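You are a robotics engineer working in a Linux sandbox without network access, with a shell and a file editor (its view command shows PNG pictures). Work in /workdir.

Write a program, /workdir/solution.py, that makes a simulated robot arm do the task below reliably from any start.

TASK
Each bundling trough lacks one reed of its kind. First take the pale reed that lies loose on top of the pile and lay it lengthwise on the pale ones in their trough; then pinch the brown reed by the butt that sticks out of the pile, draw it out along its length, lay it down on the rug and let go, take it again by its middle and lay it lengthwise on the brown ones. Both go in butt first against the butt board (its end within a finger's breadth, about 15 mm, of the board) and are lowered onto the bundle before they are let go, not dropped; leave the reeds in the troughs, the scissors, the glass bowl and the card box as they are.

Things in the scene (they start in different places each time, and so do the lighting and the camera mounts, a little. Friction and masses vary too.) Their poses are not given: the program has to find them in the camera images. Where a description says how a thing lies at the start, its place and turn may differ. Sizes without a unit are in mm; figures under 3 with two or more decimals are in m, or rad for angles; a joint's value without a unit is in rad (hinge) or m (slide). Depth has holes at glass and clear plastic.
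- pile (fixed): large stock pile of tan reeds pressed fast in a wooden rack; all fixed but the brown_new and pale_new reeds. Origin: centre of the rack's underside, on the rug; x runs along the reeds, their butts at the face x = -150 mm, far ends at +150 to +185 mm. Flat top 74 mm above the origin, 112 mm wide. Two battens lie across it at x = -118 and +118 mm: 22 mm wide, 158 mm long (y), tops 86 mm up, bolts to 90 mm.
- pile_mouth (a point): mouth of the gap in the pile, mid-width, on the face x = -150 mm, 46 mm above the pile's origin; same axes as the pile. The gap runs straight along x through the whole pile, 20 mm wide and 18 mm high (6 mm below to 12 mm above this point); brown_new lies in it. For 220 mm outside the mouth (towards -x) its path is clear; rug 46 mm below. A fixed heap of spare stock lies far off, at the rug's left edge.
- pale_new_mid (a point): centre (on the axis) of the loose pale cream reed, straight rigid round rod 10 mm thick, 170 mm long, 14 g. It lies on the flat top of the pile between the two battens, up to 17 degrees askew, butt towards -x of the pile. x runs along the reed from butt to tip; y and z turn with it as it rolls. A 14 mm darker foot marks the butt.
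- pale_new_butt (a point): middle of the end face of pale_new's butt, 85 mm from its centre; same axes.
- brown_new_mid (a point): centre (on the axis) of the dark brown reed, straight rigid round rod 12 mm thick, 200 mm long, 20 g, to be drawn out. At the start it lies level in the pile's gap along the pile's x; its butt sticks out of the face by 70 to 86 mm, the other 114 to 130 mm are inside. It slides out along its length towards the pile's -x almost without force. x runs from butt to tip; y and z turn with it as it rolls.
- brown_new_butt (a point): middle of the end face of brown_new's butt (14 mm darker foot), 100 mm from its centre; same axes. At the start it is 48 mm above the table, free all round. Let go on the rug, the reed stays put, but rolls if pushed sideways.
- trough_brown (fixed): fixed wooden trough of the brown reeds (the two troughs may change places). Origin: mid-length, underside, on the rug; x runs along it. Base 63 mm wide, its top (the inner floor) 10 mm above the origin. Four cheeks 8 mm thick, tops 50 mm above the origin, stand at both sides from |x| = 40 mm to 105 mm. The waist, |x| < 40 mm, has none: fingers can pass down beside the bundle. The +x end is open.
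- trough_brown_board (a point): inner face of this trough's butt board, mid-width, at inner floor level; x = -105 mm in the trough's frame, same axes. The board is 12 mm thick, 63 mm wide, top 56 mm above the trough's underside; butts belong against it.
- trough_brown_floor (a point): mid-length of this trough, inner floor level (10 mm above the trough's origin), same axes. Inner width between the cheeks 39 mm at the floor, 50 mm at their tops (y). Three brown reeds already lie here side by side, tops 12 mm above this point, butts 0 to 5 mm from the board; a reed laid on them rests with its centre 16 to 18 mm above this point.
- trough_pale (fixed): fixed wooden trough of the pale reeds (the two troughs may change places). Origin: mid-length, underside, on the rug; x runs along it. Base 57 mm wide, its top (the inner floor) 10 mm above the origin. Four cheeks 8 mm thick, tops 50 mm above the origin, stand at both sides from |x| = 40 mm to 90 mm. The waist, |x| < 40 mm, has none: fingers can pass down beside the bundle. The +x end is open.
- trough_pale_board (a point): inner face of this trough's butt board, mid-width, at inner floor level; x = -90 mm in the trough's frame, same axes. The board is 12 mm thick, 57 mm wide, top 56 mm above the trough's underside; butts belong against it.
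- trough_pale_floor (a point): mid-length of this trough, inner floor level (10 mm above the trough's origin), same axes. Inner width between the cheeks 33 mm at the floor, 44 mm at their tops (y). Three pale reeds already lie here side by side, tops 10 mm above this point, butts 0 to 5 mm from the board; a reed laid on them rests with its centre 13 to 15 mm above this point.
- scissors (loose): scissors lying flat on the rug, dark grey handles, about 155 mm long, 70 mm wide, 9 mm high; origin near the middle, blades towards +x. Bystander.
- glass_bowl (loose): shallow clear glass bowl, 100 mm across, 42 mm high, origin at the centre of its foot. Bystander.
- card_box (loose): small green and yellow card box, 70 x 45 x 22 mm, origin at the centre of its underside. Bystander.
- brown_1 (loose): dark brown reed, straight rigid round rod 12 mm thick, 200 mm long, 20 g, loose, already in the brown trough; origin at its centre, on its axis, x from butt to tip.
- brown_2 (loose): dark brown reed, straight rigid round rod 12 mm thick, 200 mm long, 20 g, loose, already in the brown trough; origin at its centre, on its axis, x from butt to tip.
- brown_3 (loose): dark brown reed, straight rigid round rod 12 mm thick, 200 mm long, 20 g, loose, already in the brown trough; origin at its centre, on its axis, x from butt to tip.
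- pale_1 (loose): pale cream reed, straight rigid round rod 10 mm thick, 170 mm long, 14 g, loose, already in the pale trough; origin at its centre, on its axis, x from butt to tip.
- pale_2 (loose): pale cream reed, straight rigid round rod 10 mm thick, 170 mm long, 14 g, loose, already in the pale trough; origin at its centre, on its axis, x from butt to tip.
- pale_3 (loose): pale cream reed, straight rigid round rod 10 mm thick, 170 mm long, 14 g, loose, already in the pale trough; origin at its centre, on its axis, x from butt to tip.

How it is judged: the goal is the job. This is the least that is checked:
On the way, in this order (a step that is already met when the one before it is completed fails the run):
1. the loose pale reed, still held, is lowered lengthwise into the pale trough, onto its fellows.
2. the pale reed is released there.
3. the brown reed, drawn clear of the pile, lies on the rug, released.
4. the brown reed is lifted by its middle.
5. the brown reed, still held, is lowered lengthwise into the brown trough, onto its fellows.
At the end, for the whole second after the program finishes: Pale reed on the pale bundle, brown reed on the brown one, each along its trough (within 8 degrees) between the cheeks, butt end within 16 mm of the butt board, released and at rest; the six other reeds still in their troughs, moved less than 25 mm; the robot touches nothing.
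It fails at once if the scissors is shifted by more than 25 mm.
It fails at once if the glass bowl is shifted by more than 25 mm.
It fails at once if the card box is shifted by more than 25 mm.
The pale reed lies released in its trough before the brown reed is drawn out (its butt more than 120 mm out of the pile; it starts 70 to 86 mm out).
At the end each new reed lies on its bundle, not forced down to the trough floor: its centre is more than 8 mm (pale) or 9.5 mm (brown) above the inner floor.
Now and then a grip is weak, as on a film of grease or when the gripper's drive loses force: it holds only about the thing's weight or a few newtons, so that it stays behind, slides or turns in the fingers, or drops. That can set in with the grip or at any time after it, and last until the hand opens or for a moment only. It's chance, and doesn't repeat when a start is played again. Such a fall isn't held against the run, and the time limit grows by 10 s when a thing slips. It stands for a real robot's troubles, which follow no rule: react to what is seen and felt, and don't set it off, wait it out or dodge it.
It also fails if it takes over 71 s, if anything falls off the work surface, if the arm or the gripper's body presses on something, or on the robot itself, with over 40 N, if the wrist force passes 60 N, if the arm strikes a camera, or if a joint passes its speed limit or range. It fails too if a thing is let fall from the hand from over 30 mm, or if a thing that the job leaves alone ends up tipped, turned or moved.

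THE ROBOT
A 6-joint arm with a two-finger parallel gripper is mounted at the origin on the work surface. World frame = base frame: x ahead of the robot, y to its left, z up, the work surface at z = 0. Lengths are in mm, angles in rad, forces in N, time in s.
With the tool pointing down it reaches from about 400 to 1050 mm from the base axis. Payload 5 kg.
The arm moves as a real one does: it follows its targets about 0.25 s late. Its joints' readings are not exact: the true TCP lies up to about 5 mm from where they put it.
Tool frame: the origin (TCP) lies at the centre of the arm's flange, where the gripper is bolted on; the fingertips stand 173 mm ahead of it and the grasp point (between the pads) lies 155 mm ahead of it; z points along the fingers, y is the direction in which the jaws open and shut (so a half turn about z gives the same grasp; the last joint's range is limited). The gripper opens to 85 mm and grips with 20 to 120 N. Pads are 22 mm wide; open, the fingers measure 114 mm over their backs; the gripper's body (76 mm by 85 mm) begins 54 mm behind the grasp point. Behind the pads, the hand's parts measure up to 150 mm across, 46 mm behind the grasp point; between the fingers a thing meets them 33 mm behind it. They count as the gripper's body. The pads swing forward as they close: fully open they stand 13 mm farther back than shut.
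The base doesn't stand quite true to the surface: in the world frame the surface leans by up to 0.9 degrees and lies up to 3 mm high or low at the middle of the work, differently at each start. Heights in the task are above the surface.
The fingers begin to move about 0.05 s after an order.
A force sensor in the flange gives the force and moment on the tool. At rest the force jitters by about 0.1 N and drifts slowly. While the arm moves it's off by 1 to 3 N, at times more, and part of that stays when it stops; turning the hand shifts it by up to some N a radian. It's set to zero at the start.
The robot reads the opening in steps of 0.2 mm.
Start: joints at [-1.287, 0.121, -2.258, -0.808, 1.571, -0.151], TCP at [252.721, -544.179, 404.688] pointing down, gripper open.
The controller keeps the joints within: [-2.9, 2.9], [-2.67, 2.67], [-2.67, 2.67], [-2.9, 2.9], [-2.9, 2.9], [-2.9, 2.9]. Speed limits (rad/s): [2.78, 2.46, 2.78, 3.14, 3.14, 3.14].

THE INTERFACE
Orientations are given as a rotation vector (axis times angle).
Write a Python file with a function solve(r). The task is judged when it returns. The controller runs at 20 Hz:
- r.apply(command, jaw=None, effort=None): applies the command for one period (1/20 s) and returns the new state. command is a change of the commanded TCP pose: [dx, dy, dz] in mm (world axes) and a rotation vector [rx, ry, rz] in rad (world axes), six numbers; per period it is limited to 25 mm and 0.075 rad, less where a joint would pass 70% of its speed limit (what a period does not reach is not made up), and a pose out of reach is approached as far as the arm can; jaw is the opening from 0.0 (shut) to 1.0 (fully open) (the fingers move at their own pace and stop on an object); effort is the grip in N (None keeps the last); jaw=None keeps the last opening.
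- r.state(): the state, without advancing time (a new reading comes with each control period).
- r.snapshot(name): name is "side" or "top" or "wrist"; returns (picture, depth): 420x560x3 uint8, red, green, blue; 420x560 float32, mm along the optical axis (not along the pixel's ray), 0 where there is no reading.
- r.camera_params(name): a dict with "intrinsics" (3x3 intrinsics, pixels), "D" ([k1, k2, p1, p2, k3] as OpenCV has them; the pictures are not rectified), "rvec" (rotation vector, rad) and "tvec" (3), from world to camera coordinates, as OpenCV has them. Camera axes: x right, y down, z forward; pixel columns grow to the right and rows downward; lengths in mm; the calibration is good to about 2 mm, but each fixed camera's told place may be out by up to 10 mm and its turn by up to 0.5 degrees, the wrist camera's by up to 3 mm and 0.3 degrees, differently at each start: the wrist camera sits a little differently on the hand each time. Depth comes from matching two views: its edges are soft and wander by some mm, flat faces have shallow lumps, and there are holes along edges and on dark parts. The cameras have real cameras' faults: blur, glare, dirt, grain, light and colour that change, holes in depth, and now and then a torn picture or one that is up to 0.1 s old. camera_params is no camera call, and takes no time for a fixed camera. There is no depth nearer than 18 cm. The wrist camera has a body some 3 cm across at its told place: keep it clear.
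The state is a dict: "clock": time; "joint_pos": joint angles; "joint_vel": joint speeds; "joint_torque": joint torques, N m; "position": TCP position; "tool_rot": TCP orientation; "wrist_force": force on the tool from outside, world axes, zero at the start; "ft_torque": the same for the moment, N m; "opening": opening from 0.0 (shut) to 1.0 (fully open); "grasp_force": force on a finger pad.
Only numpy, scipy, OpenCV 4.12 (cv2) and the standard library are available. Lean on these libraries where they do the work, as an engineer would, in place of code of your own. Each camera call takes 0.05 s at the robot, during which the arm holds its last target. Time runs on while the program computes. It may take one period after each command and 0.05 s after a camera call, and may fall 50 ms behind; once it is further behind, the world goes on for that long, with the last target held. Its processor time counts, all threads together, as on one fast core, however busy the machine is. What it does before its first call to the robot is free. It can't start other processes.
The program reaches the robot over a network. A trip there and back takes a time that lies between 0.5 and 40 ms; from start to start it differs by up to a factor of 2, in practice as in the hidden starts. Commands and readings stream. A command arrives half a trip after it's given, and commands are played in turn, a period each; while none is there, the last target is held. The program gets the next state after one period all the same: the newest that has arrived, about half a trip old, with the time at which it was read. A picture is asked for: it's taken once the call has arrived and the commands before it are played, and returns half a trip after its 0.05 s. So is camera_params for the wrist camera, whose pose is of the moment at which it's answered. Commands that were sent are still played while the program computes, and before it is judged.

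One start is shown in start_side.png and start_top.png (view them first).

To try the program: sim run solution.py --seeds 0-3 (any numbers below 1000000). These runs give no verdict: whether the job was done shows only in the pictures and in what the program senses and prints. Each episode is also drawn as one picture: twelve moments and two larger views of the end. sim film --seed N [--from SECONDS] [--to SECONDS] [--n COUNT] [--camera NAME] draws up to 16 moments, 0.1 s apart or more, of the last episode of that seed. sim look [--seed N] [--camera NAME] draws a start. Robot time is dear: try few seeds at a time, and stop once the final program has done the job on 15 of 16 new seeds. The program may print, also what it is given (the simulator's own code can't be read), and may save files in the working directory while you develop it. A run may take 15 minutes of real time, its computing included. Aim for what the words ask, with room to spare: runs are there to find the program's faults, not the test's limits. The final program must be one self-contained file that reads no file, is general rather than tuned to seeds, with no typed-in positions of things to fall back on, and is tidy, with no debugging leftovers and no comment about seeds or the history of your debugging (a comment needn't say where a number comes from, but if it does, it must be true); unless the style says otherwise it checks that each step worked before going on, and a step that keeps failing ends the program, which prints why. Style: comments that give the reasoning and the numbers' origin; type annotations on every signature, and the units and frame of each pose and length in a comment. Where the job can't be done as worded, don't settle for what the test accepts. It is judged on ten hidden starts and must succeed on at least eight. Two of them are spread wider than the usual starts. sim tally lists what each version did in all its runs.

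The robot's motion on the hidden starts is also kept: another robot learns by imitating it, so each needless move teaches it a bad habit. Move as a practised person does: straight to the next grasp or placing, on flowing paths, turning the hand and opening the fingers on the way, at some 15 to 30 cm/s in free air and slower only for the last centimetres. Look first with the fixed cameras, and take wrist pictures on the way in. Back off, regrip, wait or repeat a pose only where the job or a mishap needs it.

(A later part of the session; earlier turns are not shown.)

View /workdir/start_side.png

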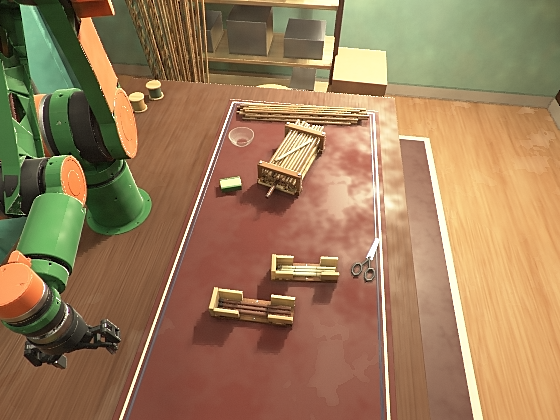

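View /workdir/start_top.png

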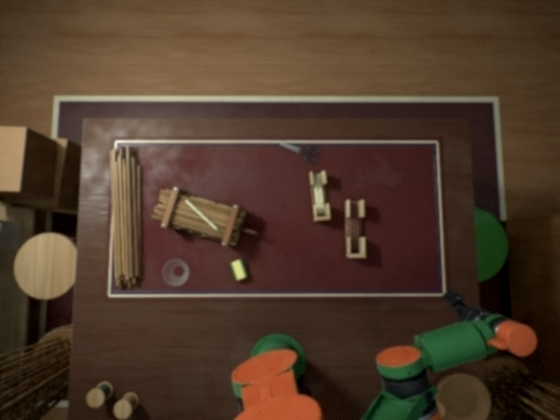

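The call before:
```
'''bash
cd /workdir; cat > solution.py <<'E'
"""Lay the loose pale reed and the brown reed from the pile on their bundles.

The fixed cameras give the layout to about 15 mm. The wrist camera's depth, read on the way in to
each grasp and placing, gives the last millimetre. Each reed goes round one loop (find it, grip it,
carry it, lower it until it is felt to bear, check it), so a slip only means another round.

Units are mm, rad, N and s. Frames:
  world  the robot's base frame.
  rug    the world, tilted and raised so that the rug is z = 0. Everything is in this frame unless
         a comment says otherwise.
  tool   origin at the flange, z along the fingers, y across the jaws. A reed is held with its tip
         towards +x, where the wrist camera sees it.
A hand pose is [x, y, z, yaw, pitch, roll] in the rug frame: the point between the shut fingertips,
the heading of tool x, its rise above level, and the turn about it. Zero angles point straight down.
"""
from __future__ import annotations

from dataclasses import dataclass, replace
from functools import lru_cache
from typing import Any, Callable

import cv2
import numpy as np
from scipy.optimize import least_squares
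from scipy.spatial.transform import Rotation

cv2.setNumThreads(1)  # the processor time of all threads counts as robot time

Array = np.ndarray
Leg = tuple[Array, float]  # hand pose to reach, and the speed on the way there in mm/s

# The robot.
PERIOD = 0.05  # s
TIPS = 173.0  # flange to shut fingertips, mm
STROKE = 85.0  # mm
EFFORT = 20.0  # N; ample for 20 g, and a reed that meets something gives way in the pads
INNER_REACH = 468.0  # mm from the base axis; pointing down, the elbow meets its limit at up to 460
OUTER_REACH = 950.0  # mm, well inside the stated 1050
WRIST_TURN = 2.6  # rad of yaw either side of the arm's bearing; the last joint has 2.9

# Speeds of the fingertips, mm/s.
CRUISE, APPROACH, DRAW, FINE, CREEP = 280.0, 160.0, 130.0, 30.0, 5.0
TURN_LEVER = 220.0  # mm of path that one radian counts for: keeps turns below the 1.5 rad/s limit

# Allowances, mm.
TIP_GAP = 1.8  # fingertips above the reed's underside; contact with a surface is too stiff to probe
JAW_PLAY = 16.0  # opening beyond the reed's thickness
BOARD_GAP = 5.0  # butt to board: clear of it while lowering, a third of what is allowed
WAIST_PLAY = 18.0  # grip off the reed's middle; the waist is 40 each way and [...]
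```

```text
data/g0_18334.pkl 0.51 [ 2.02 -1.28  0.71] [493.07 249.44   1.66] [ 557.82 -137.37   -0.04] [ 477.08 -344.75   -0.13]
 view [ 476.25 -345.2   125.6    -0.13    0.01   -0.01] 0.044
     pile None 0.003
     pale [ 559.73 -138.86   -1.63] 0.076
     brown [ 481.7  -345.36   -7.34] 0.072
     pale None 0.015
     brown None 0.015
 view [ 556.14 -137.91  122.41   -0.05    0.     -0.01] 0.014
     pile [482.85 239.69  95.76] 0.049
     pale [ 559.72 -139.02   -1.65] 0.06
     brown [ 480.7  -345.33   -7.25] 0.06
     pale Rod(mid=array([528.11, 114.49,  77.03]), axis=array([ 1.  ,  0.09, -0.01])) 0.024
     brown Rod(mid=array([526.03, 114.41,  76.2 ]), axis=array([ 1.  ,  0.1 , -0.01])) 0.038
 view [511.54  33.8  125.79   1.65  -0.    -0.01] 0.01
     pile None 0.003
     pale None 0.003
     brown None 0.003
     pale None 0.018
     brown Rod(mid=array([501.88, 113.6 ,  45.01]), axis=array([-0.1 ,  1.  , -0.01])) 0.023
data/g1_6606.pkl 0.41 [1.37 1.5  0.31] [519.13 185.94   1.7 ] [ 519.16 -305.25   -0.1 ] [ 560.6  -129.64   -0.02]
 view [ 558.09 -131.83  126.08   -0.02    0.02    0.  ] 0.014
     pile [520.38 176.56  97.14] 0.037
     pale [ 523.58 -309.6    -5.11] 0.082
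     brown [ 564.08 -134.17   -0.81] 0.087
     pale Rod(mid=array([537.16,  49.18,  78.15]), axis=array([-0.99, -0.13, -0.  ])) 0.032
     brown Rod(mid=array([515.18,  46.3 ,  77.28]), axis=array([ 0.99,  0.13, -0.  ])) 0.048
 view [ 517.32 -303.89  124.76   -0.1     0.02    0.  ] 0.01
     pile None 0.003
     pale [ 523.24 -309.28   -5.36] 0.092
     brown [ 564.14 -133.87   -0.84] 0.051
     pale None 0.016
     brown None 0.016
 view [544.53 -28.47 130.1    1.69   0.    -0.02] 0.009
     pile [521.65 175.27  97.53] 0.042
     pale None 0.003
     brown [ 558.42 -135.34   -0.83] 0.135
     pale None 0.02
     brown Rod(mid=array([537.84,  43.28,  45.77]), axis=array([-0.13,  0.99,  0.  ])) 0.024
data/g2_31328.pkl 0.36 [ 2.39 -1.14 -0.44] [592.22 329.92   1.42] [ 608.25 -164.46   -0.11] [ 543.4  -352.12    0.06]
 view [588.33 298.49 198.05   1.42  -0.01   0.  ] 0.011
     pile [581.65 318.54  82.17] 0.023
     pale None 0.003
     brown None 0.003
     pale Rod(mid=array([576.22, 314.26,  78.56]), axis=array([0.35, 0.94, 0.  ])) 0.037
     brown Rod(mid=array([556.06, 259.75,  77.48]), axis=array([ 0.35,  0.94, -0.  ])) 0.03
 view [593.51 328.84 144.58   1.43  -0.01   0.  ] 0.01
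     pile [581.42 319.13  82.01] 0.025
     pale None 0.003
     brown None 0.003
     pale Rod(mid=array([576.73, 314.27,  78.81]), axis=array([ 0.33,  0.94, -0.  ])) 0.04
     brown Rod(mid=array([559.95, 257.71,  75.85]), axis=array([0.29, 0.96, 0.02])) 0.026
data/g3_13625.pkl 0.34 [ 0.03 -0.61  1.01] [596.66 177.55   1.21] [ 543.73 -329.81   -0.09] [ 522.36 -120.79    0.2 ]
 view [587.36 148.18 201.28   1.21  -0.     0.01] 0.012
     pile [590.19 175.5   70.42] 0.04
     pale None 0.004
     brown None 0.004
     pale Rod(mid=array([601.82, 175.3 ,  78.7 ]), axis=array([0.34, 0.94, 0.  ])) 0.042
     brown Rod(mid=array([605.61, 186.99,  77.71]), axis=array([0.33, 0.94, 0.  ])) 0.028
 view [598.36 177.08 147.91   1.21  -0.     0.01] 0.009
     pile [589.64 175.52  69.76] 0.02
     pale None 0.003
     brown None 0.003
     pale Rod(mid=array([601.78, 174.96,  78.81]), axis=array([0.34, 0.94, 0.  ])) 0.038
     brown Rod(mid=array([605.3 , 185.33,  77.77]), axis=array([0.34, 0.94, 0.  ])) 0.025
data/g4_7658.pkl 0.36 [-0.54 -0.57 -2.12] [565.81 226.36   1.61] [ 433.24 -405.06    0.05] [ 585.61 -291.66   -0.06]
data/g5_11012.pkl 0.35 [-2.27 -1.51 -0.53] [520.67 349.97   1.75] [ 536.04 -231.72   -0.18] [ 519.12 -418.38    0.14]
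```

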